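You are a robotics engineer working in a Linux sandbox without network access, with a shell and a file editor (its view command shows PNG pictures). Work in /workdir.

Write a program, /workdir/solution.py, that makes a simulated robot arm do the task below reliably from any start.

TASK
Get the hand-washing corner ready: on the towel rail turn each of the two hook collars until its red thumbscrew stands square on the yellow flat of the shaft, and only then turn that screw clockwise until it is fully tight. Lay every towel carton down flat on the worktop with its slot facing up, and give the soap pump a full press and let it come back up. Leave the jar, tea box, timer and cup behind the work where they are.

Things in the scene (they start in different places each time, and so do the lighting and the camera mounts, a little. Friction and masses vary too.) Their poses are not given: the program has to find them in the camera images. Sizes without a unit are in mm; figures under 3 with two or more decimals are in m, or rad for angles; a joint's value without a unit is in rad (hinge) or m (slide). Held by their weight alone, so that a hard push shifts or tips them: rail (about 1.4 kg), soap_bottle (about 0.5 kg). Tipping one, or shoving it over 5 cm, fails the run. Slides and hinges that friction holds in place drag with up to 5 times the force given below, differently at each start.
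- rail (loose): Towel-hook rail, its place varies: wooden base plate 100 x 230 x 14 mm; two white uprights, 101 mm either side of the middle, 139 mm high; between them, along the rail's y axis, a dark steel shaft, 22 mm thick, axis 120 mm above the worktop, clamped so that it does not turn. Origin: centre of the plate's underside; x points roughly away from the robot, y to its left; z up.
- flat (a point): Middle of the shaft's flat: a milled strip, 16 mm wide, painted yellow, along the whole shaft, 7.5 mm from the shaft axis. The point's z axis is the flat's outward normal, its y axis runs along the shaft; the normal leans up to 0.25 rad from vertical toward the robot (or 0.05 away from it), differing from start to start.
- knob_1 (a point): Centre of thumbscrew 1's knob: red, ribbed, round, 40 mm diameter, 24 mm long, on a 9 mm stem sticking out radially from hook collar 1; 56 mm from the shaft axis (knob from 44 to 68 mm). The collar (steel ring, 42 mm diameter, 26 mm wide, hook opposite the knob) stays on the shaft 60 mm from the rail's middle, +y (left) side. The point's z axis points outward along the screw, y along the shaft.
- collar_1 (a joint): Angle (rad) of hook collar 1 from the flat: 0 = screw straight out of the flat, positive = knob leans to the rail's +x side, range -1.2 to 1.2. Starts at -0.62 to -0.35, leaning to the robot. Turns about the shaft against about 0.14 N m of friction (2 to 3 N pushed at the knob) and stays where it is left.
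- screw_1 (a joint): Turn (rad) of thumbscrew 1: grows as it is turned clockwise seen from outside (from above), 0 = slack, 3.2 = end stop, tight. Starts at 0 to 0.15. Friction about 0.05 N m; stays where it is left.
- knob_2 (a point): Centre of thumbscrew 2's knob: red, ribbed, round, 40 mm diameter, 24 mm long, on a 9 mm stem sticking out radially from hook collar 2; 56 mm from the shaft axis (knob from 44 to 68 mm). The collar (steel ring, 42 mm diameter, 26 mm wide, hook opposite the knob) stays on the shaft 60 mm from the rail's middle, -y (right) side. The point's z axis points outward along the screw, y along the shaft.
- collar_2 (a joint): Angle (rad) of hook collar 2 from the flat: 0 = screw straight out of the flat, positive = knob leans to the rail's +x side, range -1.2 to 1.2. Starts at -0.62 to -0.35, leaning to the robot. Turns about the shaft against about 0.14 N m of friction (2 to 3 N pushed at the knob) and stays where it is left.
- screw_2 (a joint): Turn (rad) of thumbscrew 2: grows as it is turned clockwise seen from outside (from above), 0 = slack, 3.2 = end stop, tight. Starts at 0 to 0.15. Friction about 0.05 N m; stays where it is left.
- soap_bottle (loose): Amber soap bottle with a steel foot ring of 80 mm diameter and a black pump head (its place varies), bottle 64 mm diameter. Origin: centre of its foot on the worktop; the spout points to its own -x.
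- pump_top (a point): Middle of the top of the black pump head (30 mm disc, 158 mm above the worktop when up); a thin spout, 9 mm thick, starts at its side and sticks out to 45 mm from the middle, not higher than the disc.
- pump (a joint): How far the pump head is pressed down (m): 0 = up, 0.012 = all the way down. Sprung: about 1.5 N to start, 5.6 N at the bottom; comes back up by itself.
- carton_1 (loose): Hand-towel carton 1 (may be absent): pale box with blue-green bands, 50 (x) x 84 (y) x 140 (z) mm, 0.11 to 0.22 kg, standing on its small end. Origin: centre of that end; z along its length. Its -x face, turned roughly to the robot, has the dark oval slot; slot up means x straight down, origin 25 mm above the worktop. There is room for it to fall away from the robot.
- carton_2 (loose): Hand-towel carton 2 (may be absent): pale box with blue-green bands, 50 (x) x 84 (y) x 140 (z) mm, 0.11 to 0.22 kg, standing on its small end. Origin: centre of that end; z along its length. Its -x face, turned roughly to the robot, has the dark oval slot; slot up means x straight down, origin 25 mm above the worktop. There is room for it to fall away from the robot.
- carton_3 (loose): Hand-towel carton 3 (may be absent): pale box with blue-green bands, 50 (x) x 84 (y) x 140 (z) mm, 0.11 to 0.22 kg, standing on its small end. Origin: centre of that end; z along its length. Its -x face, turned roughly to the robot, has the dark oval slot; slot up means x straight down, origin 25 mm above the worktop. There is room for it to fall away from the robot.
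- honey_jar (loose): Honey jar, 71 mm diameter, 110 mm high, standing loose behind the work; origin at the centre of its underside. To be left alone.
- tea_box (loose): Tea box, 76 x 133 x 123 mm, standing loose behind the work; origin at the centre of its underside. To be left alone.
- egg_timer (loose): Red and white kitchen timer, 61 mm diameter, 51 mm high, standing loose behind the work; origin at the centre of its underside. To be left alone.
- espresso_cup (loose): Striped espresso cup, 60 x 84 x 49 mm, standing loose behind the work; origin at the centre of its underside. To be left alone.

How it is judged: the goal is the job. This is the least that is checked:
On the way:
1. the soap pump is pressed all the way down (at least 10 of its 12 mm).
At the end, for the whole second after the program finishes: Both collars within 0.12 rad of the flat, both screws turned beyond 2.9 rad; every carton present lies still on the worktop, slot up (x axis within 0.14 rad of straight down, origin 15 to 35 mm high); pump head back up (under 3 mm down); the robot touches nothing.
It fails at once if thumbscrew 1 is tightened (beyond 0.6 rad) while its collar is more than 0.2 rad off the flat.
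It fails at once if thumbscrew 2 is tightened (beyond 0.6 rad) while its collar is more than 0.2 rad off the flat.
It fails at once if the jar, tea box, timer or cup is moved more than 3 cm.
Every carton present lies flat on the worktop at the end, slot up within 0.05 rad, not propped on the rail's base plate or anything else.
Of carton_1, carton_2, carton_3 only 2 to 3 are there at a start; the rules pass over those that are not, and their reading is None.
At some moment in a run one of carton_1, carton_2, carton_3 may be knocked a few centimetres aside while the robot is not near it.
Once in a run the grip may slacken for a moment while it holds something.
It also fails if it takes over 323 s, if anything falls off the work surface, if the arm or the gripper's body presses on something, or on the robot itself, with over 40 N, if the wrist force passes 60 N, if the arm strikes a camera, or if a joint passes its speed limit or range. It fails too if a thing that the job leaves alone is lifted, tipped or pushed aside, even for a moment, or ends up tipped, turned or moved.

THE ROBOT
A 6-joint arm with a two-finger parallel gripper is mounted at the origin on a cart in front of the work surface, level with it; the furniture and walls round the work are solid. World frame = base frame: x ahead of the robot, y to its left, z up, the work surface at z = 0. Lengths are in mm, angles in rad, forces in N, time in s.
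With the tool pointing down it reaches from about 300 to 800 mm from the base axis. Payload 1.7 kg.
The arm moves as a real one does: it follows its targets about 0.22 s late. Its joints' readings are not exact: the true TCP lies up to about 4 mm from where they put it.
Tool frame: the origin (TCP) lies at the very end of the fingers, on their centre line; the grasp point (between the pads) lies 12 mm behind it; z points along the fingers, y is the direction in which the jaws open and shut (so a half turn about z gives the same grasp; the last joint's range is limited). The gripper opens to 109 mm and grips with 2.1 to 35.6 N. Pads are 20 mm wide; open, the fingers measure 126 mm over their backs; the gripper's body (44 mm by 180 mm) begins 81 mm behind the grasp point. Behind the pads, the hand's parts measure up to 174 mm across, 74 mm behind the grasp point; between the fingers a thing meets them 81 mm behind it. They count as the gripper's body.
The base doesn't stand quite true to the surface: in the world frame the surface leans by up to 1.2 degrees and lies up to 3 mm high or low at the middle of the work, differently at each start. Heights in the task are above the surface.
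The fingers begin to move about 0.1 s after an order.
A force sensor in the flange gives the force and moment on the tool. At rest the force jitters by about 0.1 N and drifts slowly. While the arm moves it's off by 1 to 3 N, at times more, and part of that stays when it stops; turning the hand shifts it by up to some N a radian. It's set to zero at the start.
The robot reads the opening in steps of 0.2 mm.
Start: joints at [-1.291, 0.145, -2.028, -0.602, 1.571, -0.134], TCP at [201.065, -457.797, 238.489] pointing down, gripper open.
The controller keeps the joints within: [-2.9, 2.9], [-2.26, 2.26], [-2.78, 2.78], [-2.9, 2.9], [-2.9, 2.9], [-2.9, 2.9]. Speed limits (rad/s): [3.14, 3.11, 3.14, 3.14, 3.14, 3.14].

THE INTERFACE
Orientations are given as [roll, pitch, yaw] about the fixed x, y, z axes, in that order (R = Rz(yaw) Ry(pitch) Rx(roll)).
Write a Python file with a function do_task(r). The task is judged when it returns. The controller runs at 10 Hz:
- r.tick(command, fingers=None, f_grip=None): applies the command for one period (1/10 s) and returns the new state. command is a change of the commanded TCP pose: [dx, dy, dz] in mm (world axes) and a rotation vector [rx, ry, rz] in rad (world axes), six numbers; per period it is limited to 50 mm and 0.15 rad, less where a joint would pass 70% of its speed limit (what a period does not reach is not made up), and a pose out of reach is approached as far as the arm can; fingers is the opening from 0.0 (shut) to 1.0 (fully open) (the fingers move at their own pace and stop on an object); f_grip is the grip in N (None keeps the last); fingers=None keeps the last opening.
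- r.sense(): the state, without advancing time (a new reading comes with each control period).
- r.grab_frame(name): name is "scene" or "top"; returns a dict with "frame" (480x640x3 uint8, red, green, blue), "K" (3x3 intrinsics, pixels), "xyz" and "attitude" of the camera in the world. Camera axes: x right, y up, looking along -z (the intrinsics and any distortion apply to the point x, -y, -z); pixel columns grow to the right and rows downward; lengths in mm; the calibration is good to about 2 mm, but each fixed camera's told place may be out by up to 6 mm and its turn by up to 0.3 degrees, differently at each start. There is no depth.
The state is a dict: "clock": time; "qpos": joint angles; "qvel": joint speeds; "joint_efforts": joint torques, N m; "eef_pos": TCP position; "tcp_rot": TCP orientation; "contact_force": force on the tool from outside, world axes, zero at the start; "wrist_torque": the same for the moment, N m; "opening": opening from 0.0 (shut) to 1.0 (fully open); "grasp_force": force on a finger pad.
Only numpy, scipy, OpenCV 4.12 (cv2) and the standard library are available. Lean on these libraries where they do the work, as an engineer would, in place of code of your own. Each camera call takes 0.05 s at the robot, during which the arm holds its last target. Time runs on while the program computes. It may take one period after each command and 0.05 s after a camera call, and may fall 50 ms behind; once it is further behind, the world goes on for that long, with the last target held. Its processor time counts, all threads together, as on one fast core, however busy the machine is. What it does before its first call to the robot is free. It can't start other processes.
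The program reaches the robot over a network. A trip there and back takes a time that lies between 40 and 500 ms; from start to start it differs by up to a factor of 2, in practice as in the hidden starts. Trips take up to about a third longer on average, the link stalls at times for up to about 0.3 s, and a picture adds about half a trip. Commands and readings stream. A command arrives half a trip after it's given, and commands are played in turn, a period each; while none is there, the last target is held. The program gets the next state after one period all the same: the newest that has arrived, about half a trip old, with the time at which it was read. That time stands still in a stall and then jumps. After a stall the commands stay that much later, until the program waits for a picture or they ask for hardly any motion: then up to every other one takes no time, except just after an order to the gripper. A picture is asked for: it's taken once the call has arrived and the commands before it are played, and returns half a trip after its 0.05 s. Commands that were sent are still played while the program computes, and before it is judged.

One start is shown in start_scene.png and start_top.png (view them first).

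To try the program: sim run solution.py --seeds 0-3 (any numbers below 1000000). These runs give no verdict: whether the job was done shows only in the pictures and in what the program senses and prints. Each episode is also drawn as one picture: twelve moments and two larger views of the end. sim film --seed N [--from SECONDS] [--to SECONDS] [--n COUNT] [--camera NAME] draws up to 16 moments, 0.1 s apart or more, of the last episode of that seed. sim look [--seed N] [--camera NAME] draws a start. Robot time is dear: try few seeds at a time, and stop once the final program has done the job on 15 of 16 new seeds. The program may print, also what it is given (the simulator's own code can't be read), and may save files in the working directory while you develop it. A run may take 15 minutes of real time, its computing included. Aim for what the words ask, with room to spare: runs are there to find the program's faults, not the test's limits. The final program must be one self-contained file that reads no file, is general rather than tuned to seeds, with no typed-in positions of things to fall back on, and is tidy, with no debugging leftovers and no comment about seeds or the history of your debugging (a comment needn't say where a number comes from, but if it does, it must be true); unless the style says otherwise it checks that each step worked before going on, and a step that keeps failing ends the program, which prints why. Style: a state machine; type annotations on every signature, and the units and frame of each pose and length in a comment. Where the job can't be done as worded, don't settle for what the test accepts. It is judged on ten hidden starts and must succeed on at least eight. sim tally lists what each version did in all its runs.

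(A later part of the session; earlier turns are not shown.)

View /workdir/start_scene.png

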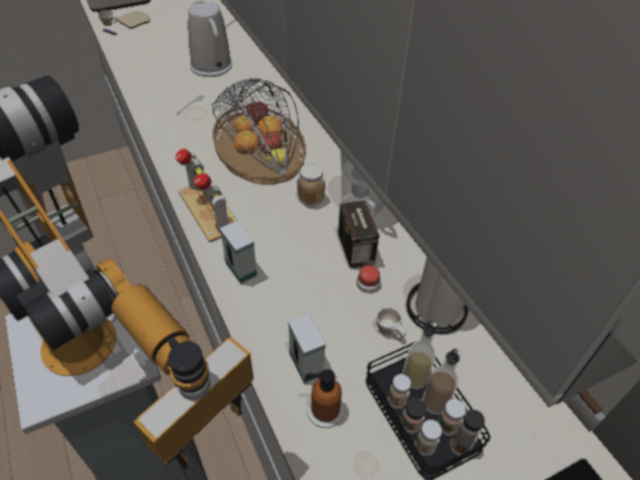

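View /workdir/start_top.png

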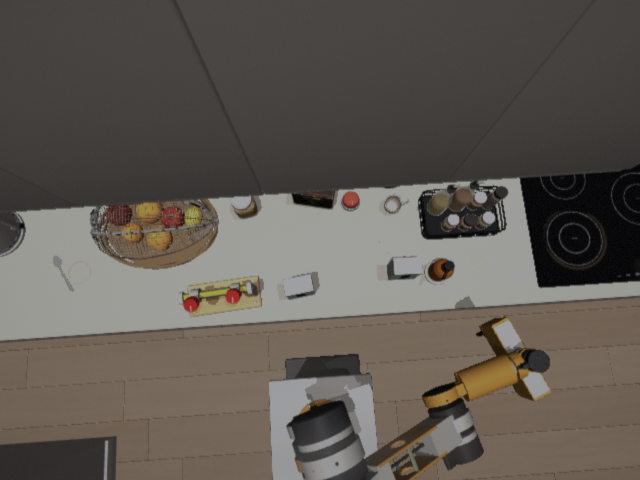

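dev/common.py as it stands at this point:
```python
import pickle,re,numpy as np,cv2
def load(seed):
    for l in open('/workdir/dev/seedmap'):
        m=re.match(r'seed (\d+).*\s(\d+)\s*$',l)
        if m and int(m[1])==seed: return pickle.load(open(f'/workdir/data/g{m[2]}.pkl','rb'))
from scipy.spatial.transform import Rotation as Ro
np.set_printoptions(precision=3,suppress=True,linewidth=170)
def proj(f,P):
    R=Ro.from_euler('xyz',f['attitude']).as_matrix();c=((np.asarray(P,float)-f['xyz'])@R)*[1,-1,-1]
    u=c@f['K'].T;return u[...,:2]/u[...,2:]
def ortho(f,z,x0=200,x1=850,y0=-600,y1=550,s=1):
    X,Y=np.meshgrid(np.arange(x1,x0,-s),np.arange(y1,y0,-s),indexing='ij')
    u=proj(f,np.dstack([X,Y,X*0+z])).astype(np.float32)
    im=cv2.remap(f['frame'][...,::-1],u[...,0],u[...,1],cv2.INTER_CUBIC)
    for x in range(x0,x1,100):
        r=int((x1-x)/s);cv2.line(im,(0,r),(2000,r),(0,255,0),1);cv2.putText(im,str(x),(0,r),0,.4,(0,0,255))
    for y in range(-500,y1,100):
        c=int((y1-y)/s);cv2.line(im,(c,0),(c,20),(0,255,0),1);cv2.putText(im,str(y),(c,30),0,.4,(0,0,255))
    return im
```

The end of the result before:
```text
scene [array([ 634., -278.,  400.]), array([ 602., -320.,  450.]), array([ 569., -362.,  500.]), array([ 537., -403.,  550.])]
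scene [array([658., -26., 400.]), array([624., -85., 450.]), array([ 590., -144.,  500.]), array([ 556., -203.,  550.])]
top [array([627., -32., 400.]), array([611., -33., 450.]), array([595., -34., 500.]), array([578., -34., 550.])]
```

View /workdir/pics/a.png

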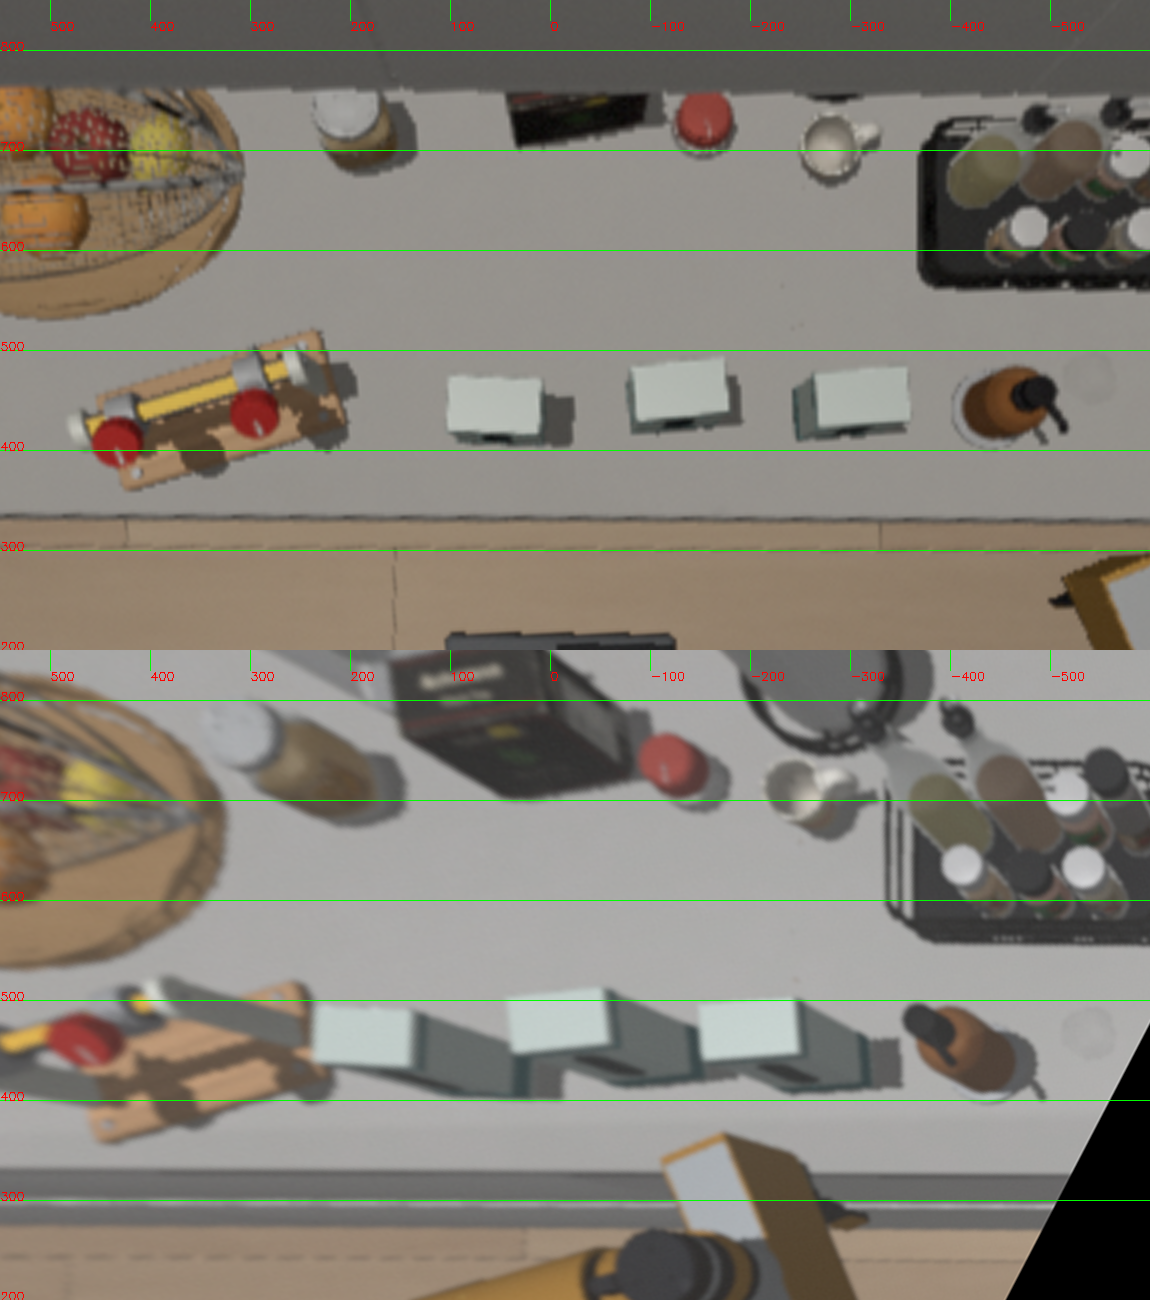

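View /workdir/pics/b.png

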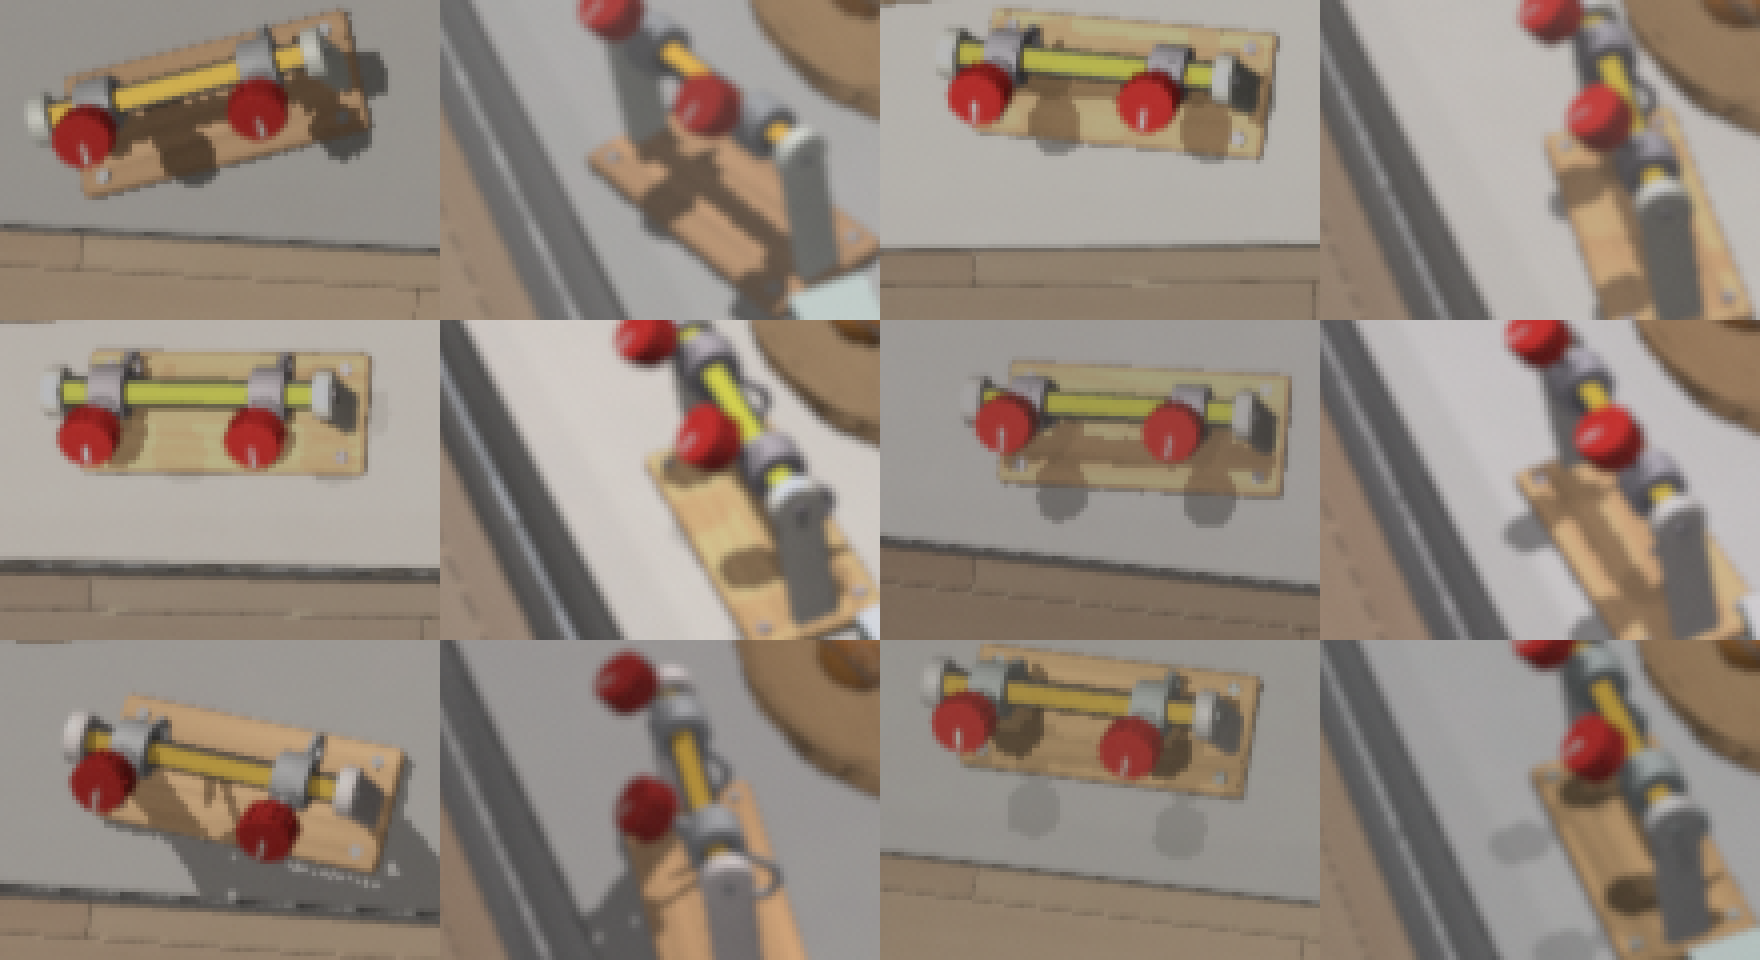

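```bash
cd /workdir/dev; cat > p_vision.py <<'E'
# ---------------------------------------------------------------- geometry

def rot_z(angle: float) -> Rotation:
    return Rotation.from_rotvec([0.0, 0.0, angle])


def rot_y(angle: float) -> Rotation:
    return Rotation.from_rotvec([0.0, angle, 0.0])


def rot_x(angle: float) -> Rotation:
    return Rotation.from_rotvec([angle, 0.0, 0.0])


@dataclass
class Rail:
    centre: Vec       # middle of the shaft's axis, mm, world
    yaw: float        # rad about world z
    leans: Vec        # the two screws' angles from vertical, rad, positive to the rail's +x

    def frame(self, lean: float = 0.0) -> Rotation:
        """Rail axes in the world, turned by lean (rad) about the shaft."""
        return rot_z(self.yaw) * rot_y(lean)

    def point(self, along: float, radius: float = 0.0, lean: float = 0.0) -> Vec:
        """World point (mm), along (mm) the shaft and radius (mm) from it at lean (rad)."""
        return self.centre + self.frame(lean).apply([0.0, along, radius])

    def knob(self, index: int) -> Vec:
        """Centre of a knob, mm, world."""
        return self.point(COLLAR_Y[index], KNOB_RADIUS, self.leans[index])


@dataclass
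class Carton:
    base: Vec         # middle of the face it rests on, mm, world
    yaw: float        # rad about world z
    lying: bool
    score: float = 0.0

    @property
    def size(self) -> Vec:
        """Extent (mm) away from the robot, sideways and upward."""
        return CARTON[::-1] if self.lying else CARTON

    def footprint(self) -> Box:
        return Box(self.base[:2], self.size[:2], self.yaw)


@dataclass
class Box:
    """A rectangle on the worktop."""
    centre: Vec       # mm, world x and y
    size: Vec         # mm, along its own x and y
    yaw: float        # rad about world z

    def axes(self) -> Vec:
        c, s = np.cos(self.yaw), np.sin(self.yaw)
        return np.array([[c, s], [-s, c]])

    def gap(self, other: Box) -> float:
        """Widest separation (mm) along the sides' normals; negative if they overlap."""
        normals = np.vstack([self.axes(), other.axes()])
        reach = sum(np.abs(normals @ b.axes().T) @ b.size / 2 for b in (self, other))
        return float(np.max(np.abs(normals @ (self.centre - other.centre)) - reach))


# ---------------------------------------------------------------- vision

class View:
    """One calibrated picture. Points are in mm in the world, pixels are (column, row)."""

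    def __init__(self, shot: dict[str, Any], shift: Vec) -> None:
        self.rgb = shot["frame"].astype(np.float32)
        self.K = np.asarray(shot["K"], float)
        self.origin = np.asarray(shot["xyz"], float) + shift
        self.axes = Rotation.from_euler("xyz", shot["attitude"]).as_matrix() * [1, -1, -1]

    def project(self, points: Vec) -> Vec:
        image = (points - self.origin) @ (self.axes @ self.K.T)
        return image[..., :2] / image[..., 2:]

    def ray(self, pixel: Vec) -> Vec:
        direction = self.axes @ np.linalg.solve(self.K, [pixel[0], pixel[1], 1.0])
        return direction / np.linalg.norm(direction)

    def on_plane(self, pixel: Vec, height: float) -> Vec:
        direction = self.ray(pixel)
        return self.origin + direction * (height - self.origin[2]) / direction[2]

    def miss(self, pixel: Vec, point: Vec) -> Vec:
        """Shortest vector (mm) from the pixel's ray to the point."""
        direction, offset = self.ray(pixel), point - self.origin
        return offset - direction * (offset @ direction)

    def scale(self, point: Vec) -> float:
        """Pixels per mm at the point."""
        return float(self.K[0, 0] / ((point - self.origin) @ self.axes[:, 2]))

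    def sample(self, image: Vec, points: Vec) -> Vec:
        """Interpolated values of an image of this view at the points."""
        pixels = self.project(points).astype(np.float32)
        grid = pixels.reshape(-1, pixels.shape[-2], 2)
        values = cv2.remap(image, grid, None, cv2.INTER_LINEAR, borderMode=cv2.BORDER_REPLICATE)
        return values.reshape(pixels.shape[:-1] + image.shape[2:])

    @cached_property
    def log_rgb(self) -> Vec:
        return np.log(cv2.GaussianBlur(self.rgb, (0, 0), 0.5) + 12.0)


def blobs(mask: Vec, least: float, most: float) -> list[tuple[Vec, float]]:
    """Centre (pixels) and area of the convex hull of each patch whose area is in range."""
    contours, _ = cv2.findContours(mask.astype(np.uint8), cv2.RETR_EXTERNAL, cv2.CHAIN_APPROX_SIMPLE)
    moments = [cv2.moments(cv2.convexHull(contour)) for contour in contours]
    return [(np.array([m["m10"], m["m01"]]) / m["m00"], m["m00"])
            for m in moments if least < m["m00"] < most]


def triangulate(views: Sequence[View], pixels: Sequence[Vec]) -> tuple[Vec, float]:
    """The point (mm, world) nearest to two rays, and the gap (mm) between them."""
    a, b = (view.ray(pixel) for view, pixel in zip(views, pixels))
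    s, t = np.linalg.lstsq(np.column_stack([a, -b]), views[1].origin - views[0].origin, rcond=None)[0]
    p, q = views[0].origin + s * a, views[1].origin + t * b
    return (p + q) / 2, float(np.linalg.norm(p - q))


def find_knobs(views: Sequence[View]) -> list[tuple[Vec, list[Vec]]]:
    """The left and the right knob: centre (mm, world) and its pixel in each view."""
    zoom, found = 3, []
    for view in views:
        red, green, blue = cv2.split(view.rgb)
        redness = (red - 1.7 * np.maximum(green, blue)) / (red + 20.0)
        fine = cv2.resize(redness, None, fx=zoom, fy=zoom, interpolation=cv2.INTER_LINEAR)
        patches = blobs(fine > 0.03, 70 * zoom ** 2, 330 * zoom ** 2)
        found.append([(centre + 0.5) / zoom - 0.5 for centre, _ in patches])
    knobs = []
    for pixels in product(*found):
        point, gap = triangulate(views, pixels)
        if gap < 25.0 and abs(point[2] - SHAFT_HEIGHT - 0.85 * KNOB_RADIUS) < 40.0:
            knobs.append((point, list(pixels)))
    pairs = [(abs(np.linalg.norm(a[0] - b[0]) - 2 * COLLAR_Y[0]), i, j)
             for (i, a), (j, b) in permutations(enumerate(knobs), 2) if a[0][1] - b[0][1] > 60.0]
    if not pairs or min(pairs)[0] > 15.0:
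        raise StepFailed("the two red knobs are not in view")
    return [knobs[i] for i in min(pairs)[1:]]


def find_rail(views: Sequence[View]) -> tuple[Rail, list[list[Vec]]]:
    """The rail, fitted to its knobs and its yellow strip, and the knobs' pixels in each view."""
    top = views[0]
    knobs = find_knobs(views)
    left, right = (top.on_plane(pixels[0], point[2]) for point, pixels in knobs)
    middle = (left + right) / 2
    yaw = float(np.arctan2(right[0] - left[0], left[1] - right[1]))
    red, green, blue = cv2.split(top.rgb)
    yellowness = (np.minimum(red, green) - blue) / (np.minimum(red, green) + 20.0)

    # The strip shows between the collars: take its middle on cuts across the rail.
    along, across = np.meshgrid(np.arange(-34.0, 35.0, 2.0), np.arange(-30.0, 75.0, 0.5), indexing="ij")
    local = np.dstack([across, along, np.full_like(along, -0.7 * KNOB_RADIUS)])
    cuts = middle + local @ rot_z(yaw).as_matrix().T
    yellow = top.sample(yellowness, cuts)
    profile = uniform_filter1d(yellow.mean(axis=0), 24)
    peak = int(np.argmax(profile))
    if profile[peak] < 0.3:
        raise StepFailed("the yellow flat is not in view")
    near = np.abs(across - across[0, peak]) < 14.0
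    weight = np.clip(yellow - 0.7 * profile[peak], 0.0, None) * near + 1e-9
    strip = top.project((cuts * weight[..., None]).sum(axis=1) / weight.sum(axis=1)[:, None])

    def unpack(p: Vec) -> Rail:
        return Rail(p[:3].copy(), float(p[3]), p[4:].copy())

    def residuals(p: Vec) -> Vec:
        rail = unpack(p)
        a, b = top.project(np.array([rail.point(s, FLAT_RADIUS, np.mean(FLAT_LEANS)) for s in COLLAR_Y]))
        normal = np.array([a[1] - b[1], b[0] - a[0]]) / np.linalg.norm(b - a)
        parts = [0.5 * (strip - a) @ normal, [(p[2] - SHAFT_HEIGHT) / 30.0]]
        for index, (point, pixels) in enumerate(knobs):
            parts.append(2.0 * (top.project(rail.knob(index)) - pixels[0]))
            parts.append([(rail.knob(index)[2] - point[2]) / 30.0])
        return np.concatenate(parts)

    fit = least_squares(residuals, [middle[0] + 25.0, middle[1], SHAFT_HEIGHT, yaw, -0.4, -0.4],
                        loss="soft_l1", x_scale=[1, 1, 1, 0.02, 0.02, 0.02])
    return unpack(fit.x), [pixels for _, pixels in knobs]


def find_pump(views: Sequence[View]) -> Vec:
    """Middle of the pump head's top (mm, world): a black disc on an amber bottle."""
    zoom, found = 3, []
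    for view in views:
        red, green, blue = cv2.split(view.rgb)
        amber = (red > 1.35 * green) & (green > 1.08 * blue)
        fine = cv2.resize(view.rgb, None, fx=zoom, fy=zoom, interpolation=cv2.INTER_LINEAR)
        bright = fine.max(axis=2)
        black = (bright < 0.5 * np.percentile(view.rgb.max(axis=2), 85)) & (fine[..., 0] < 1.22 * fine[..., 2] + 3)
        depth = cv2.distanceTransform(black.astype(np.uint8), cv2.DIST_L2, 5) / zoom
        peaks = (depth >= cv2.dilate(depth, np.ones((21, 21)))) & (depth > 3.3) & (depth < 11.0)
        centres = cv2.connectedComponentsWithStats(peaks.astype(np.uint8))[3][1:]
        found.append(((centres + 0.5) / zoom - 0.5, amber.astype(np.float32)))
    turn = np.linspace(0.0, 2 * np.pi, 16, endpoint=False)
    body = np.array([[20 * np.cos(a), 20 * np.sin(a), z] for a in turn for z in (-120.0, -95.0, -70.0)])
    best, best_score = None, 0.5
    for pixel in found[0][0]:
        head = views[0].on_plane(pixel, PUMP_HEIGHT - 6.0)
        if np.min(np.linalg.norm(found[1][0] - views[1].project(head), axis=1), initial=np.inf) > 12.0:
            continue
        score = min(view.sample(amber, head + body).mean() for view, (_, amber) in zip(views, found))
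        if score > best_score:
            best, best_score = head + [0.0, 0.0, 6.0], score
    if best is None:
        raise StepFailed("the soap pump is not in view")
    return best
E
cat > p_head.py <<'E'
"""Get the hand-washing corner ready: hook collars, thumbscrews, towel cartons, soap pump.

Lengths are in mm, angles in rad, forces in N and moments in N m. "World" is the robot's base
frame. Rail frame: origin in the middle of the shaft's axis, y along the shaft, z up.
"""
from __future__ import annotations

from dataclasses import dataclass, replace
from enum import Enum, auto
from functools import cached_property
from itertools import permutations, product
from typing import Any, Callable, Sequence

import cv2
import numpy as np
from scipy.ndimage import uniform_filter1d
from scipy.optimize import least_squares, minimize
from scipy.spatial.transform import Rotation

Vec = np.ndarray

# Sizes from the task description, mm.
SHAFT_HEIGHT = 120.0                      # shaft axis above the worktop
SHAFT_WIDTH = 22.0
FLAT_RADIUS = 7.5                         # shaft axis to the flat
FLAT_LEANS = (-0.25, 0.05)                # rad from vertical, positive to the rail's +x
COLLAR_Y = (60.0, -60.0)                  # rail frame
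KNOB_RADIUS = 56.0                        # shaft axis to a knob's centre
KNOB_WIDTH = 40.0
PLATE = np.array([100.0, 230.0])          # the rail's base plate, rail x and y
CARTON = np.array([50.0, 84.0, 140.0])    # carton x, y, z
PUMP_HEIGHT = 158.0                       # pump head above the worktop
MAX_OPENING = 109.0
PAD_DEPTH = 12.0                          # TCP to the grasp point, along the fingers


class StepFailed(Exception):
    """A step did not have the effect it should have had."""


E
cat p_head.py p_vision.py > vis.py; cat > tv.py <<'E'
from common import *
from vis import *
import time
for i in range(16):
    d=load(i);V=[View(d[n],np.zeros(3)) for n in ('top','scene')]
    t=time.time()
    try:
        r,px=find_rail(V);print(i,r.centre,round(r.yaw,3),r.leans,triangulate(V,px[0])[1].__round__(1),end=' ')
        print(find_pump(V),round(time.time()-t,2))
    except StepFailed as e: print(i,e)
E
python3 tv.py
```

```text
0 [438.068 321.964 131.391] 0.293 [-0.525 -0.727] 6.4 0 the soap pump is not in view
1 [436.104 333.617 120.9  ] 0.368 [-0.65  -0.548] 7.3 [ 398.162 -401.125  158.   ] 0.43
2 [431.424 287.405 128.035] -0.098 [-0.496 -0.648] 8.0 [ 438.81  -417.354  158.   ] 0.43
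3 [415.051 278.317 116.942] 0.174 [-0.701 -0.703] 1.2 [ 402.744 -435.9    158.   ] 0.42
4 [455.436 302.122 121.124] -0.114 [-0.579 -0.461] 3.8 [ 426.002 -400.607  158.   ] 0.42
5 [450.341 314.016 124.023] 0.006 [-0.701 -0.712] 2.1 [ 454.488 -415.239  158.   ] 0.43
6 [441.504 288.867 129.289] 0.062 [-0.422 -0.429] 2.1 6 the soap pump is not in view
7 [441.73  320.62  128.469] -0.02 [-0.533 -0.771] 2.0 [ 428.99  -438.986  158.   ] 0.43
8 [436.594 307.864 122.275] -0.092 [-0.499 -0.391] 5.8 [ 430.313 -419.09   158.   ] 0.43
9 [463.326 289.611 124.307] 0.276 [-0.409 -0.427] 10.3 [ 435.373 -426.851  158.   ] 0.43
10 [460.156 282.167 129.233] -0.08 [-0.677 -0.513] 3.3 [ 457.056 -405.964  158.   ] 0.42
11 [411.309 300.655 111.024] -0.138 [-0.561 -0.78 ] 0.6 [ 427.771 -434.793  158.   ] 0.42
12 [436.763 324.269 111.253] 0.14 [-0.589 -0.63 ] 0.3 [ 400.918 -407.585  158.   ] 0.42
13 [458.915 323.176 124.228] -0.002 [-0.554 -0.662] 3.3 13 the soap pump is not in view
14 [448.152 299.337 119.125] 0.329 [-0.545 -0.487] 0.4 [ 431.336 -405.735  158.   ] 0.42
15 [444.773 320.436 123.544] -0.123 [-0.66  -0.532] 5.3 15 the soap pump is not in view
```

```bash
cd /workdir/dev; python3 -c "
from common import *
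T=[]
for i in (0,4,6,10,13,15):
    d=load(i);r=[]
    for n in ('top','scene'):
        u=proj(d[n],[430,-350,80]).astype(int);r.append(cv2.resize(d[n]['frame'][u[1]-50:u[1]+60,u[0]-55:u[0]+55,::-1],None,fx=4,fy=4,interpolation=cv2.INTER_NEAREST))
    T.append(np.hstack(r))
cv2.imwrite('../pics/b.png',np.vstack([np.hstack(T[i:i+2]) for i in (0,2,4)]))
"
```

View /workdir/pics/b.png

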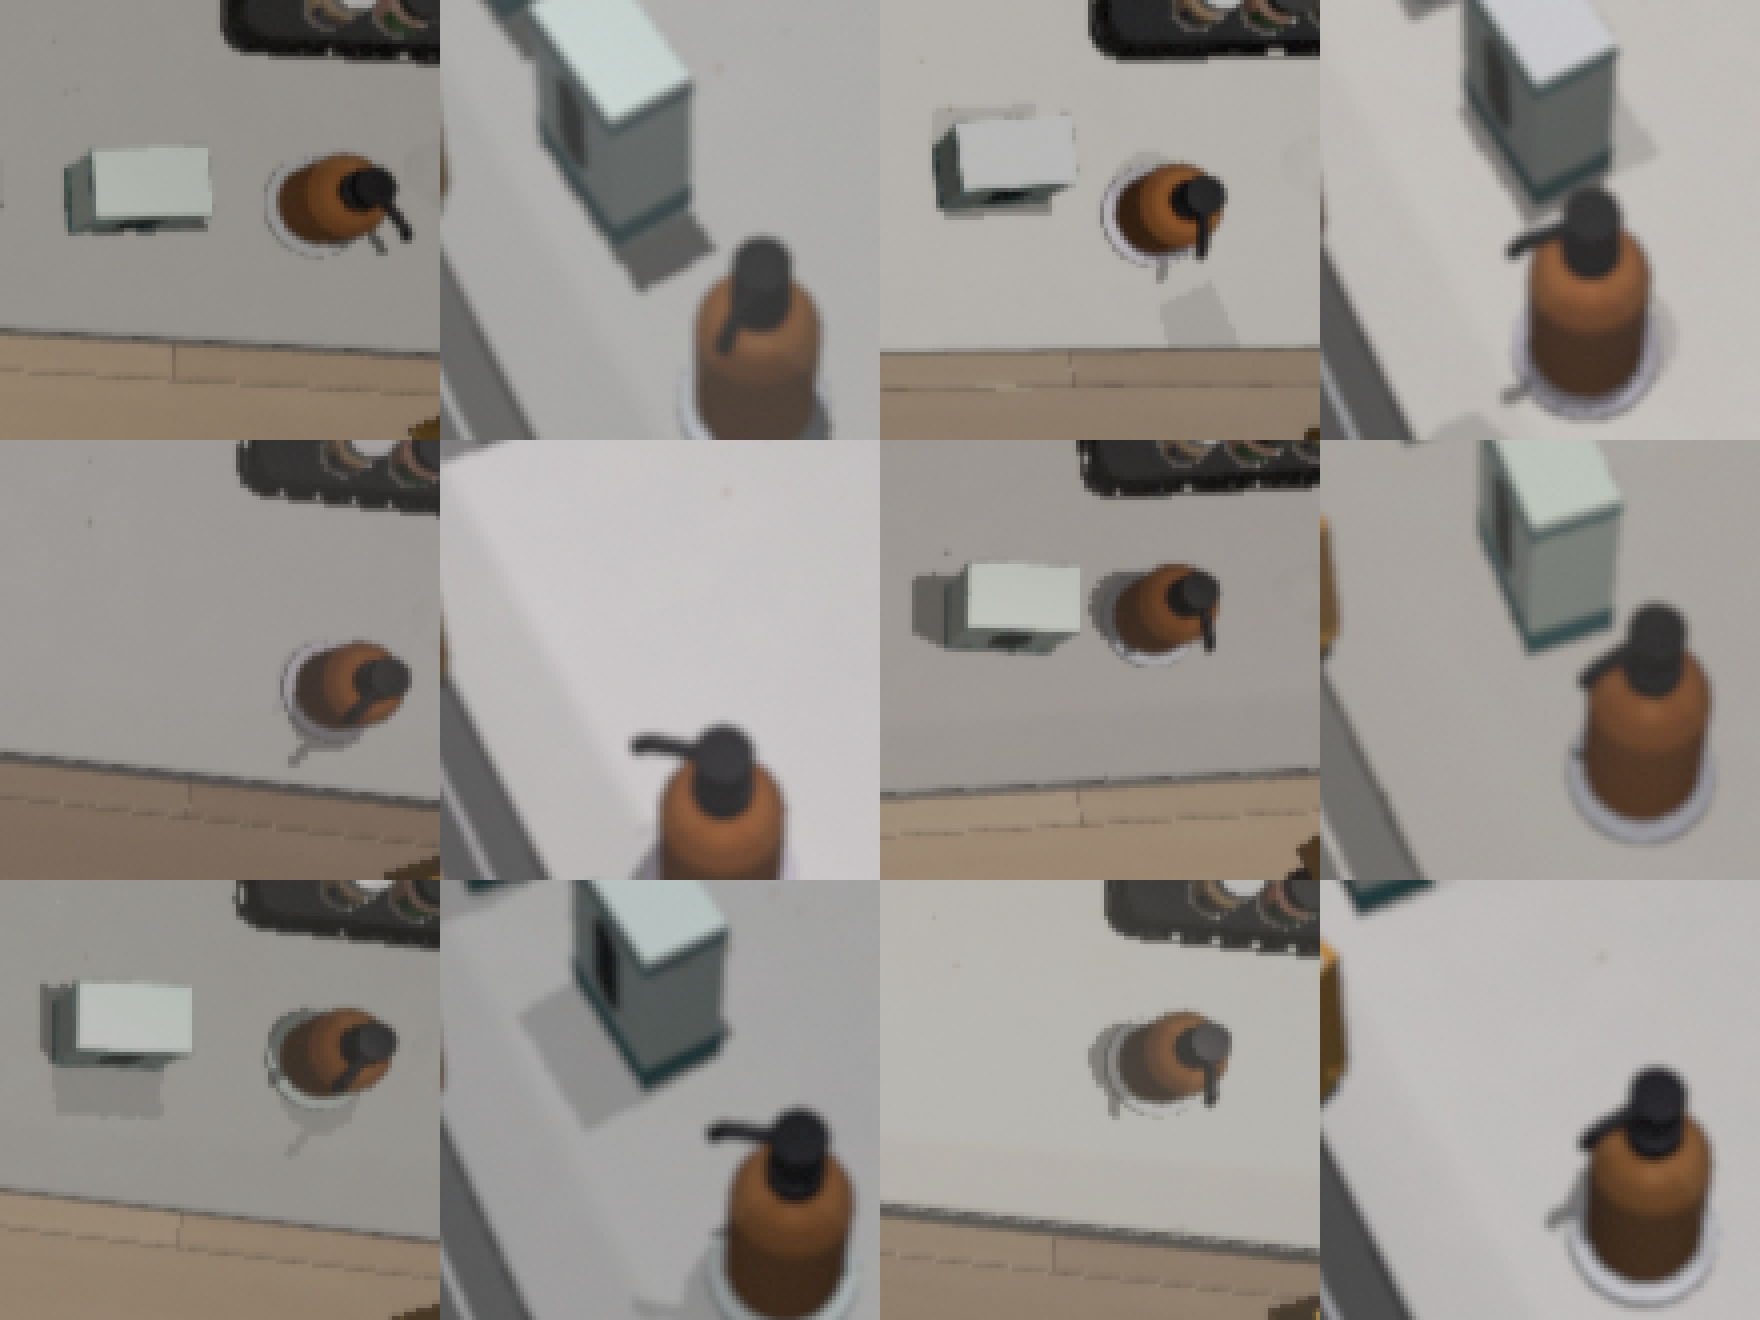

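```bash
cd /workdir/dev; python3 - <<'E'
s=open('p_vision.py').read()
s=s.replace('''        self.rgb = shot["frame"].astype(np.float32)
''','''        frame = shot["frame"].astype(np.float32)
        pixels = frame[::4, ::4].reshape(-1, 3)
        grey = pixels.sum(axis=1)
        low, bright = np.percentile(grey, [0.3, 85.0])
        white = np.median(pixels[grey >= bright], axis=0)
        # Haze and tint removed: black is 0 and the pale worktop about 200.
        self.rgb = (200.0 * np.clip(frame - low / 3, 0.0, None) / (white - low / 3)).astype(np.float32)
''').replace("(0, 0), 0.5) + 12.0)","(0, 0), 0.5) + 25.0)")
s=s.replace("(bright < 0.5 * np.percentile(view.rgb.max(axis=2), 85)) & (fine[..., 0] < 1.22 * fine[..., 2] + 3)","(bright < 90.0) & (fine[..., 0] < 1.2 * fine[..., 2] + 10.0)")
s+='''

def outline_score(view: View, carton: Carton) -> float:
    """Mean contrast (0 to 1) across the carton's visible edges."""
    half, turn = carton.size / 2, rot_z(carton.yaw).as_matrix()
    centre = carton.base + [0.0, 0.0, half[2]]
    eye = (view.origin - centre) @ turn
    visible = (BOX_EDGE_MIDDLES * eye > half).any(axis=1)
    middles, directions = BOX_EDGE_MIDDLES[visible], BOX_EDGE_DIRECTIONS[visible]
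    steps = np.linspace(-0.85, 0.85, 12)[:, None]
    pixels = view.project(centre + (middles[:, None] + steps * directions[:, None]) * half @ turn.T)
    run = pixels[:, -1] - pixels[:, 0]
    length = np.linalg.norm(run, axis=1) + 1e-9
    normal = (run[:, ::-1] * [1, -1] / length[:, None])[:, None]
    sides = [cv2.remap(view.log_rgb, (pixels + k * normal).astype(np.float32), None, cv2.INTER_LINEAR)
             for k in (-1.0, 1.0)]
    contrast = np.linalg.norm(sides[0] - sides[1], axis=2)
    return float(np.average((contrast / (contrast + 0.3)).mean(axis=1), weights=length))


def carton_candidates(views: Sequence[View], lying: bool) -> list[Carton]:
    """Places within the arm's reach where both views show the outline of a carton's upper face."""
    step, size = 2.5, Carton(np.zeros(3), 0.0, lying).size
    u, v = np.meshgrid(np.arange(-560.0, 560.0, step), np.arange(-560.0, 560.0, step), indexing="ij")
    cells = np.rint(size[:2] / step).astype(int)
    peaks = []
    for yaw in np.arange(-0.75, 0.76, 0.15):
        plane = [np.mean(REACH), 0.0, 0.0] + np.dstack([u, v, np.full_like(u, size[2])]) @ rot_z(yaw).as_matrix().T
        score = np.ones(u.shape, np.float32)
        for view in views:
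            image = view.sample(view.log_rgb, plane)
            outline = np.zeros(u.shape, np.float32)
            for axis in (0, 1):
                contrast = np.linalg.norm(np.roll(image, 1, axis) - np.roll(image, -1, axis), axis=2)
                side = uniform_filter1d(contrast / (contrast + 0.3), cells[1 - axis], axis=1 - axis)
                outline += np.roll(side, cells[axis] // 2, axis) + np.roll(side, -(cells[axis] // 2), axis)
            pale = (view.sample(view.rgb, plane).min(axis=2) > 110.0).astype(np.float32)
            filled = cv2.blur(pale, (int(cells[1]) - 4, int(cells[0]) - 4))
            score *= cv2.dilate(outline / 4 * np.clip(filled / (0.6 if lying else 0.95), 0, 1) ** 3, np.ones((3, 3)))
        score = cv2.GaussianBlur(score, (0, 0), 1.0)
        radius = np.hypot(plane[..., 0], plane[..., 1])
        best = (score >= cv2.dilate(score, np.ones((15, 15)))) & (score > 0.03)
        best &= (radius > REACH[0]) & (radius < REACH[1]) & (plane[..., 0] > REACH[0])
        peaks += [Carton(p * [1, 1, 0], float(yaw), lying, float(s)) for p, s in zip(plane[best], score[best])]
    return distinct(peaks, 25.0)[:8]


def distinct(cartons: Sequence[Carton], apart: float) -> list[Carton]:
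    """The best-scoring cartons that lie more than apart (mm) from every better one."""
    kept: list[Carton] = []
    for carton in sorted(cartons, key=lambda c: -c.score):
        if all(np.linalg.norm(carton.base[:2] - other.base[:2]) > apart for other in kept):
            kept.append(carton)
    return kept


def fit_carton(views: Sequence[View], guess: Carton) -> Carton:
    """Refine a carton's pose on both views, letting them disagree a little along world x."""
    def unpack(p: Vec, side: float) -> Carton:
        return replace(guess, base=guess.base + p[:3] + [side * p[4], 0.0, 0.0], yaw=guess.yaw + p[3] / 50.0)

    def cost(p: Vec) -> float:
        scores = [outline_score(view, unpack(p, side)) for view, side in zip(views, (1.0, -1.0))]
        return -float(np.mean(scores)) + 1e-4 * p[2] ** 2 + 5e-4 * p[4] ** 2

    fits = []
    for height in (-5.0, 5.0):
        start = np.array([0.0, 0.0, height, 0.0, 0.0])
        options = {"initial_simplex": np.vstack([start, start + 3.0 * np.eye(5)]), "xatol": 0.3, "fatol": 2e-3}
        fits.append(minimize(cost, start, method="Nelder-Mead", options=options))
    best = min(fits, key=lambda fit: fit.fun)
    return replace(unpack(best.x, 0.0), score=-float(best.fun))
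'''
open('p_vision.py','w').write(s)
s=open('p_head.py').read()
s=s.replace('''

class StepF''','''REACH = (300.0, 800.0)                    # from the base axis, tool pointing down

# The twelve edges of a box with corners at -1 and 1.
BOX_EDGE_MIDDLES = np.array([p for p in product((-1, 0, 1), repeat=3) if p.count(0) == 1], float)
BOX_EDGE_DIRECTIONS = 1.0 - np.abs(BOX_EDGE_MIDDLES)


class StepF''')
open('p_head.py','w').write(s)
E
cat p_head.py p_vision.py > vis.py; cat > tv.py <<'E'
from common import *
from vis import *
import time
for i in range(16):
    d=load(i);V=[View(d[n],np.zeros(3)) for n in ('top','scene')]
    t=time.process_time()
    try:
        r,px=find_rail(V);print(i,r.centre,round(r.yaw,3),r.leans,triangulate(V,px[0])[1].__round__(1),end=' ')
        r.centre[2]=120
        sh=[np.mean([v.miss(px[k][j],r.knob(k)) for k in (0,1)],axis=0) for j,v in enumerate(V)]
        V=[View(d[n],s) for n,s in zip(('top','scene'),sh)]
        print(find_pump(V),round(time.process_time()-t,2))
    except StepFailed as e: print(i,e)
    for c in carton_candidates(V,False):
        f=fit_carton(V,c);print('    ',c.base,round(c.score,3),f.base,round(f.yaw,2),round(f.score,3))
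    print(round(time.process_time()-t,2))
E
python3 tv.py
```

```text
0 [438.227 322.533 129.656] 0.294 [-0.525 -0.727] 5.6 [ 440.286 -444.416  158.   ] 0.9
     [430.   42.5   0. ] 0.336 [429.717  44.805  -2.33 ] -0.07 0.622
     [ 442.842 -127.445    0.   ] 0.313 [ 444.149 -123.371   -6.208] 0.1 0.604
     [ 434.617 -290.505    0.   ] 0.278 [ 437.267 -289.172   -8.07 ] 0.08 0.602
     [527.472 585.597   0.   ] 0.115 [526.288 588.571   0.138] -0.45 0.256
     [ 680.507 -304.589    0.   ] 0.111 [ 682.159 -303.391   -3.538] -0.49 0.357
     [ 360.504 -485.693    0.   ] 0.104 [ 354.826 -498.218    0.754] -0.0 0.277
     [470.  292.5   0. ] 0.097 [462.193 296.113   0.126] 0.16 0.4
     [345.534 554.279   0.   ] 0.084 [349.107 549.594  -2.345] -0.02 0.232
2.58
1 [435.997 333.627 121.218] 0.368 [-0.65  -0.548] 7.5 [ 397.144 -400.413  158.   ] 0.51
     [ 432.375 -275.673    0.   ] 0.327 [ 431.907 -273.62    -4.425] 0.14 0.588
     [ 438.365 -119.661    0.   ] 0.301 [ 437.167 -119.724   -2.377] -0.13 0.584
     [457.5  40.    0. ] 0.246 [456.778  42.658  -3.963] 0.05 0.549
     [ 650.297 -284.863    0.   ] 0.109 [ 658.211 -288.635   -5.38 ] -0.35 0.262
     [516.216 591.034   0.   ] 0.105 [517.7   595.082  -3.382] -0.46 0.251
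     [ 338.464 -382.078    0.   ] 0.104 [ 330.122 -383.593   -2.785] 0.34 0.323
     [ 493.739 -547.537    0.   ] 0.101 [ 514.104 -546.469   -2.079] -1.08 0.243
     [ 497.011 -517.897    0.   ] 0.098 [ 538.893 -551.062    5.84 ] -0.55 0.297
2.26
2 [431.458 287.508 127.23 ] -0.097 [-0.49  -0.648] 8.1 [ 438.106 -420.026  158.   ] 0.49
     [ 455.201 -125.577    0.   ] 0.359 [ 456.781 -124.912   -3.003] 0.13 0.579
     [ 447.5 -277.5    0. ] 0.357 [ 448.285 -275.227   -3.61 ] -0.06 0.616
     [455.  35.   0.] 0.299 [457.065  36.327  -2.184] -0.09 0.607
     [ 358.116 -484.954    0.   ] 0.127 [ 356.264 -497.47    -0.444] -0.03 0.298
     [364.998 179.18    0.   ] 0.116 [367.192 181.383   2.814] -0.67 0.413
     [525.221 586.684   0.   ] 0.099 [523.876 586.094  -4.593] -0.42 0.268
     [453.774 244.547   0.   ] 0.094 [441.356 245.989  -1.004] -0.2 0.468
     [ 494.903 -550.876    0.   ] 0.093 [ 545.213 -575.711   10.673] -0.89 0.298
2.2
3 [414.982 278.189 117.363] 0.175 [-0.699 -0.704] 1.0 [ 402.976 -435.317  158.   ] 0.46
     [ 449.51 -121.38    0.  ] 0.341 [ 450.375 -119.959   -1.189] 0.1 0.614
     [ 465.991 -288.182    0.   ] 0.329 [ 466.882 -286.694    0.081] -0.18 0.607
     [445.  40.   0.] 0.307 [446.537  39.68    1.22 ] -0.11 0.61
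     [ 673.783 -260.63     0.   ] 0.142 [ 674.172 -256.947   -3.368] 0.63 0.248
     [ 334.971 -475.178    0.   ] 0.12 [ 334.985 -472.512    2.018] -0.33 0.239
     [520.718 588.859   0.   ] 0.109 [520.225 591.651  -3.153] -0.45 0.264
     [ 494.903 -550.876    0.   ] 0.101 [ 549.969 -580.709    0.395] -1.07 0.304
     [ 497.011 -517.897    0.   ] 0.098 [ 529.378 -542.477    2.825] -0.34 0.268
2.16
4 [455.493 302.274 120.532] -0.114 [-0.579 -0.463] 3.6 [ 425.951 -400.737  158.   ] 0.58
     [ 462.5 -275.     0. ] 0.23 [ 464.135 -275.019   -5.212] 0.06 0.577
     [ 462.5 -127.5    0. ] 0.193 [ 463.25  -124.685   -4.079] -0.01 0.548
     [520.718 588.859   0.   ] 0.122 [518.584 589.978  -6.568] -0.46 0.301
     [ 497.011 -517.897    0.   ] 0.12 [ 503.629 -513.356   -5.478] -0.06 0.15
     [ 495.99  -548.625    0.   ] 0.105 [ 505.169 -555.144   -2.044] -0.53 0.185
     [ 495.082 -589.446    0.   ] 0.093 [ 515.193 -574.208   -3.585] -1.12 0.22
     [ 340.591 -555.026    0.   ] 0.09 [ 342.757 -546.669   -1.057] 0.01 0.224
     [ 671.72  -262.041    0.   ] 0.09 [ 677.64  -268.316    5.12 ] 0.66 0.256
2.72
5 [450.377 314.152 123.548] 0.006 [-0.7   -0.712] 2.1 [ 453.588 -415.605  158.   ] 0.53
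     [ 442.5 -122.5    0. ] 0.247 [ 444.036 -119.759   -6.416] -0.04 0.589
     [467.5  40.    0. ] 0.236 [468.356  44.942  -5.108] 0.04 0.574
     [ 430.  -277.5    0. ] 0.214 [ 433.549 -274.444   -9.987] 0.01 0.588
     [ 679.825 -284.334    0.   ] 0.13 [ 680.574 -278.914    0.775] 0.18 0.288
     [ 494.54  -517.523    0.   ] 0.122 [ 500.887 -516.562   -5.295] 0.01 0.202
     [ 493.739 -547.537    0.   ] 0.113 [ 534.81  -555.126    3.045] -0.92 0.308
     [ 493.018 -588.034    0.   ] 0.101 [ 524.25  -607.253    8.253] -0.94 0.227
     [522.969 587.772   0.   ] 0.098 [520.592 590.411  -3.651] -0.46 0.287
2.46
6 [441.639 288.926 128.029] 0.061 [-0.421 -0.427] 1.8 6 the soap pump is not in view
     [ 430. -120.    0.] 0.216 [ 430.865 -119.606    1.259] 0.02 0.54
     [470.064  39.893   0.   ] 0.182 [468.922  41.359  -2.234] -0.15 0.515
     [ 345.165 -475.768    0.   ] 0.123 [ 343.765 -470.305    3.463] -0.45 0.263
     [522.969 587.772   0.   ] 0.115 [520.877 589.991  -3.693] -0.46 0.278
     [343.063 554.652   0.   ] 0.103 [349.687 546.734  -0.439] 0.01 0.301
     [ 345.908 -556.751    0.   ] 0.098 [ 348.628 -548.987    0.123] 0.02 0.219
     [344.681 605.207   0.   ] 0.094 [343.017 611.537  -1.427] 0.01 0.274
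     [ 346.026 -440.427    0.   ] 0.091 [ 353.684 -438.81     4.266] 0.01 0.353
2.35
7 [441.849 320.906 127.358] -0.02 [-0.532 -0.77 ] 1.8 [ 428.23  -440.796  158.   ] 0.49
     [ 423.608 -284.583    0.   ] 0.256 [ 426.77  -281.324   -9.49 ] 0.14 0.593
     [438.533  32.017   0.   ] 0.225 [440.447  35.595  -3.545] -0.11 0.591
     [ 455.294 -124.748    0.   ] 0.222 [ 458.204 -121.099   -5.837] -0.17 0.556
     [ 675.054 -292.092    0.   ] 0.108 [ 676.892 -299.981    2.025] -0.01 0.314
     [522.969 587.772   0.   ] 0.105 [519.823 588.315  -5.122] -0.39 0.299
     [468.447 404.675   0.   ] 0.104 [471.153 405.975  -1.503] -0.17 0.39
     [ 346.174 -481.26     0.   ] 0.088 [ 345.316 -477.927    3.078] -0.27 0.167
     [463.428 280.589   0.   ] 0.081 [452.179 284.325  -4.398] -0.21 0.438
2.29
8 [436.62  307.867 121.751] -0.094 [-0.499 -0.388] 6.0 [ 430.129 -419.485  158.   ] 0.54
     [422.5  37.5   0. ] 0.268 [424.243  39.924  -0.645] 0.02 0.602
     [ 460. -120.    0.] 0.241 [ 460.416 -117.32     0.213] 0.0 0.583
     [525.221 586.684   0.   ] 0.115 [523.025 593.822   0.04 ] -0.49 0.282
     [ 343.786 -480.521    0.   ] 0.104 [ 345.677 -480.035    0.835] -0.16 0.233
     [687.282 162.338   0.   ] 0.096 [694.91  175.371   1.369] -0.15 0.395
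     [340.591 555.026   0.   ] 0.094 [339.263 558.124   0.844] -0.0 0.258
     [ 671.502 -300.239    0.   ] 0.094 [ 672.836 -301.24     3.553] -0.38 0.341
     [342.292 605.946   0.   ] 0.094 [351.064 605.84    0.062] -0.01 0.265
2.44
9 [463.308 289.347 124.624] 0.276 [-0.406 -0.428] 10.4 [ 434.815 -427.836  158.   ] 0.51
     [470.  50.   0.] 0.265 [468.826  50.231  -0.404] -0.1 0.603
     [ 462.244 -121.984    0.   ] 0.254 [ 463.321 -121.805   -1.473] 0.08 0.575
     [ 467.5 -267.5    0. ] 0.252 [ 467.342 -267.668   -2.293] -0.08 0.604
     [ 504.427 -519.018    0.   ] 0.109 [ 519.264 -517.731   -1.378] -0.14 0.186
     [ 679.321 -259.87     0.   ] 0.109 [ 680.957 -258.81    -0.561] 0.57 0.354
     [ 503.907 -555.226    0.   ] 0.107 [ 514.826 -560.606   -2.063] -0.53 0.155
     [529.723 584.509   0.   ] 0.103 [527.366 588.879  -5.258] -0.46 0.276
     [ 367.024 -427.472    0.   ] 0.101 [ 367.865 -425.138    2.283] -0.7 0.296
2.29
10 [460.212 282.237 128.632] -0.079 [-0.675 -0.511] 3.2 [ 455.866 -407.895  158.   ] 0.49
     [457.5  45.    0. ] 0.284 [458.396  45.996  -3.127] -0.01 0.579
     [ 461.047 -287.435    0.   ] 0.278 [ 462.998 -284.11    -7.296] -0.12 0.593
     [ 457.019 -130.066    0.   ] 0.254 [ 457.662 -128.788   -3.274] -0.11 0.589
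     [447.5 -45.    0. ] 0.121 [454.542 -45.362  -0.118] 0.11 0.282
     [ 661.672 -298.849    0.   ] 0.116 [ 676.416 -304.061   -3.316] -0.3 0.278
     [447.5 130.    0. ] 0.1 [456.685 130.936  -3.975] 0.06 0.27
     [522.969 587.772   0.   ] 0.098 [520.944 591.095  -1.464] -0.43 0.261
     [ 498.824 -396.185    0.   ] 0.085 [ 497.034 -394.202    3.155] 0.88 0.303
2.52
11 [411.338 300.722 110.597] -0.139 [-0.563 -0.782] 0.6 [ 428.668 -432.668  158.   ] 0.73
     [ 422.5 -275.     0. ] 0.328 [ 422.2   -274.738    3.288] -0.06 0.597
     [ 437.5 -110.     0. ] 0.295 [ 436.829 -110.452    2.335] 0.04 0.578
     [425.974  34.352   0.   ] 0.27 [424.661  34.842   2.85 ] 0.13 0.562
     [564.653 564.86    0.   ] 0.124 [568.787 564.433   2.544] -0.37 0.372
     [ 660.247 -294.802    0.   ] 0.11 [ 659.574 -292.784    5.473] -0.48 0.368
     [516.216 591.034   0.   ] 0.1 [515.221 599.28   -1.32 ] -0.5 0.263
     [358.575  10.91    0.   ] 0.099 [360.456   8.281   7.626] -0.81 0.347
     [ 395.416 -618.939    0.   ] 0.095 [ 397.219 -618.418    2.111] 0.78 0.056
3.39
12 [436.775 324.27  111.033] 0.139 [-0.59  -0.629] 1.4 [ 401.98  -406.002  158.   ] 0.74
     [ 442.325 -107.296    0.   ] 0.294 [ 444.804 -106.437   -1.535] 0.08 0.604
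     [ 429.286 -280.106    0.   ] 0.28 [ 429.573 -281.357   -1.153] -0.15 0.608
     [455.   52.5   0. ] 0.252 [456.368  52.054   0.064] -0.01 0.572
     [ 501.955 -518.644    0.   ] 0.142 [ 513.274 -512.52     0.143] -0.18 0.178
     [ 341.63  -377.882    0.   ] 0.118 [ 340.921 -379.487    2.552] 0.11 0.381
     [ 498.241 -549.712    0.   ] 0.114 [ 505.476 -544.83    -2.511] -0.44 0.15
     [515.715 603.562   0.   ] 0.102 [520.509 602.36   -0.34 ] 0.79 0.19
     [343.063 554.652   0.   ] 0.102 [343.232 548.214  -1.964] -0.1 0.27
3.17
13 [458.92  323.031 123.983] -0.002 [-0.552 -0.662] 3.3 [ 463.721 -439.032  158.   ] 0.72
     [ 429.224 -113.223    0.   ] 0.325 [ 429.977 -113.05    -1.889] -0.1 0.645
     [447.5  45.    0. ] 0.316 [445.841  46.438  -0.384] -0.05 0.594
     [ 462.5 -272.5    0. ] 0.278 [ 463.171 -269.515   -4.703] 0.05 0.607
     [ 681.646 -273.303    0.   ] 0.109 [ 684.259 -272.272    3.922] 0.35 0.291
     [525.221 586.684   0.   ] 0.107 [524.959 587.81   -3.876] -0.44 0.298
     [ 494.54  -517.523    0.   ] 0.093 [ 490.608 -519.007   -4.4  ] -0.01 0.178
     [ 649.804 -293.207    0.   ] 0.093 [ 650.31  -297.772    2.832] -0.09 0.227
     [477.642 407.893   0.   ] 0.091 [476.956 407.96   -0.212] -0.17 0.358
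3.07
14 [448.403 299.596 117.816] 0.328 [-0.547 -0.488] 0.7 [ 431.629 -405.267  158.   ] 0.8
     [453.134  44.981   0.   ] 0.347 [454.244  45.203  -1.532] -0.1 0.598
     [ 450.  -102.5    0. ] 0.346 [ 450.545 -102.286   -1.865] 0.03 0.6
     [ 462.5 -272.5    0. ] 0.327 [ 463.328 -270.774   -1.484] -0.02 0.585
     [ 673.442 -294.639    0.   ] 0.109 [ 676.693 -292.365   -2.888] -0.38 0.295
     [ 341.398 -479.783    0.   ] 0.105 [ 341.158 -488.371   -4.565] -0.13 0.206
     [ 633.922 -295.499    0.   ] 0.09 [ 636.712 -308.494   -1.269] -0.19 0.257
     [ 491.757 -395.934    0.   ] 0.09 [ 488.04  -394.37     4.545] 0.8 0.217
     [ 494.54  -517.523    0.   ] 0.085 [ 504.714 -518.9     -0.917] -0.38 0.172
3.38
15 [444.771 320.26  123.253] -0.124 [-0.663 -0.53 ] 5.4 15 the soap pump is not in view
     [ 427.5 -122.5    0. ] 0.175 [ 428.542 -119.199   -9.023] -0.05 0.55
     [462.5  25.    0. ] 0.163 [464.727  30.783  -7.604] 0.05 0.501
     [510.936 597.264   0.   ] 0.098 [496.015 590.063   1.237] 1.15 0.259
     [ 355.728 -484.215    0.   ] 0.096 [ 345.789 -482.957    5.562] -0.17 0.229
     [ 674.309 -283.423    0.   ] 0.091 [ 676.282 -277.941   -2.974] 0.29 0.27
     [467.708 402.286   0.   ] 0.091 [469.391 401.575   4.616] -0.28 0.385
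     [338.119 555.4     0.   ] 0.091 [346.154 549.75   -0.502] 0.0 0.255
     [341.553 603.557   0.   ] 0.088 [349.155 576.086  -1.125] -0.01 0.267
3.12
```

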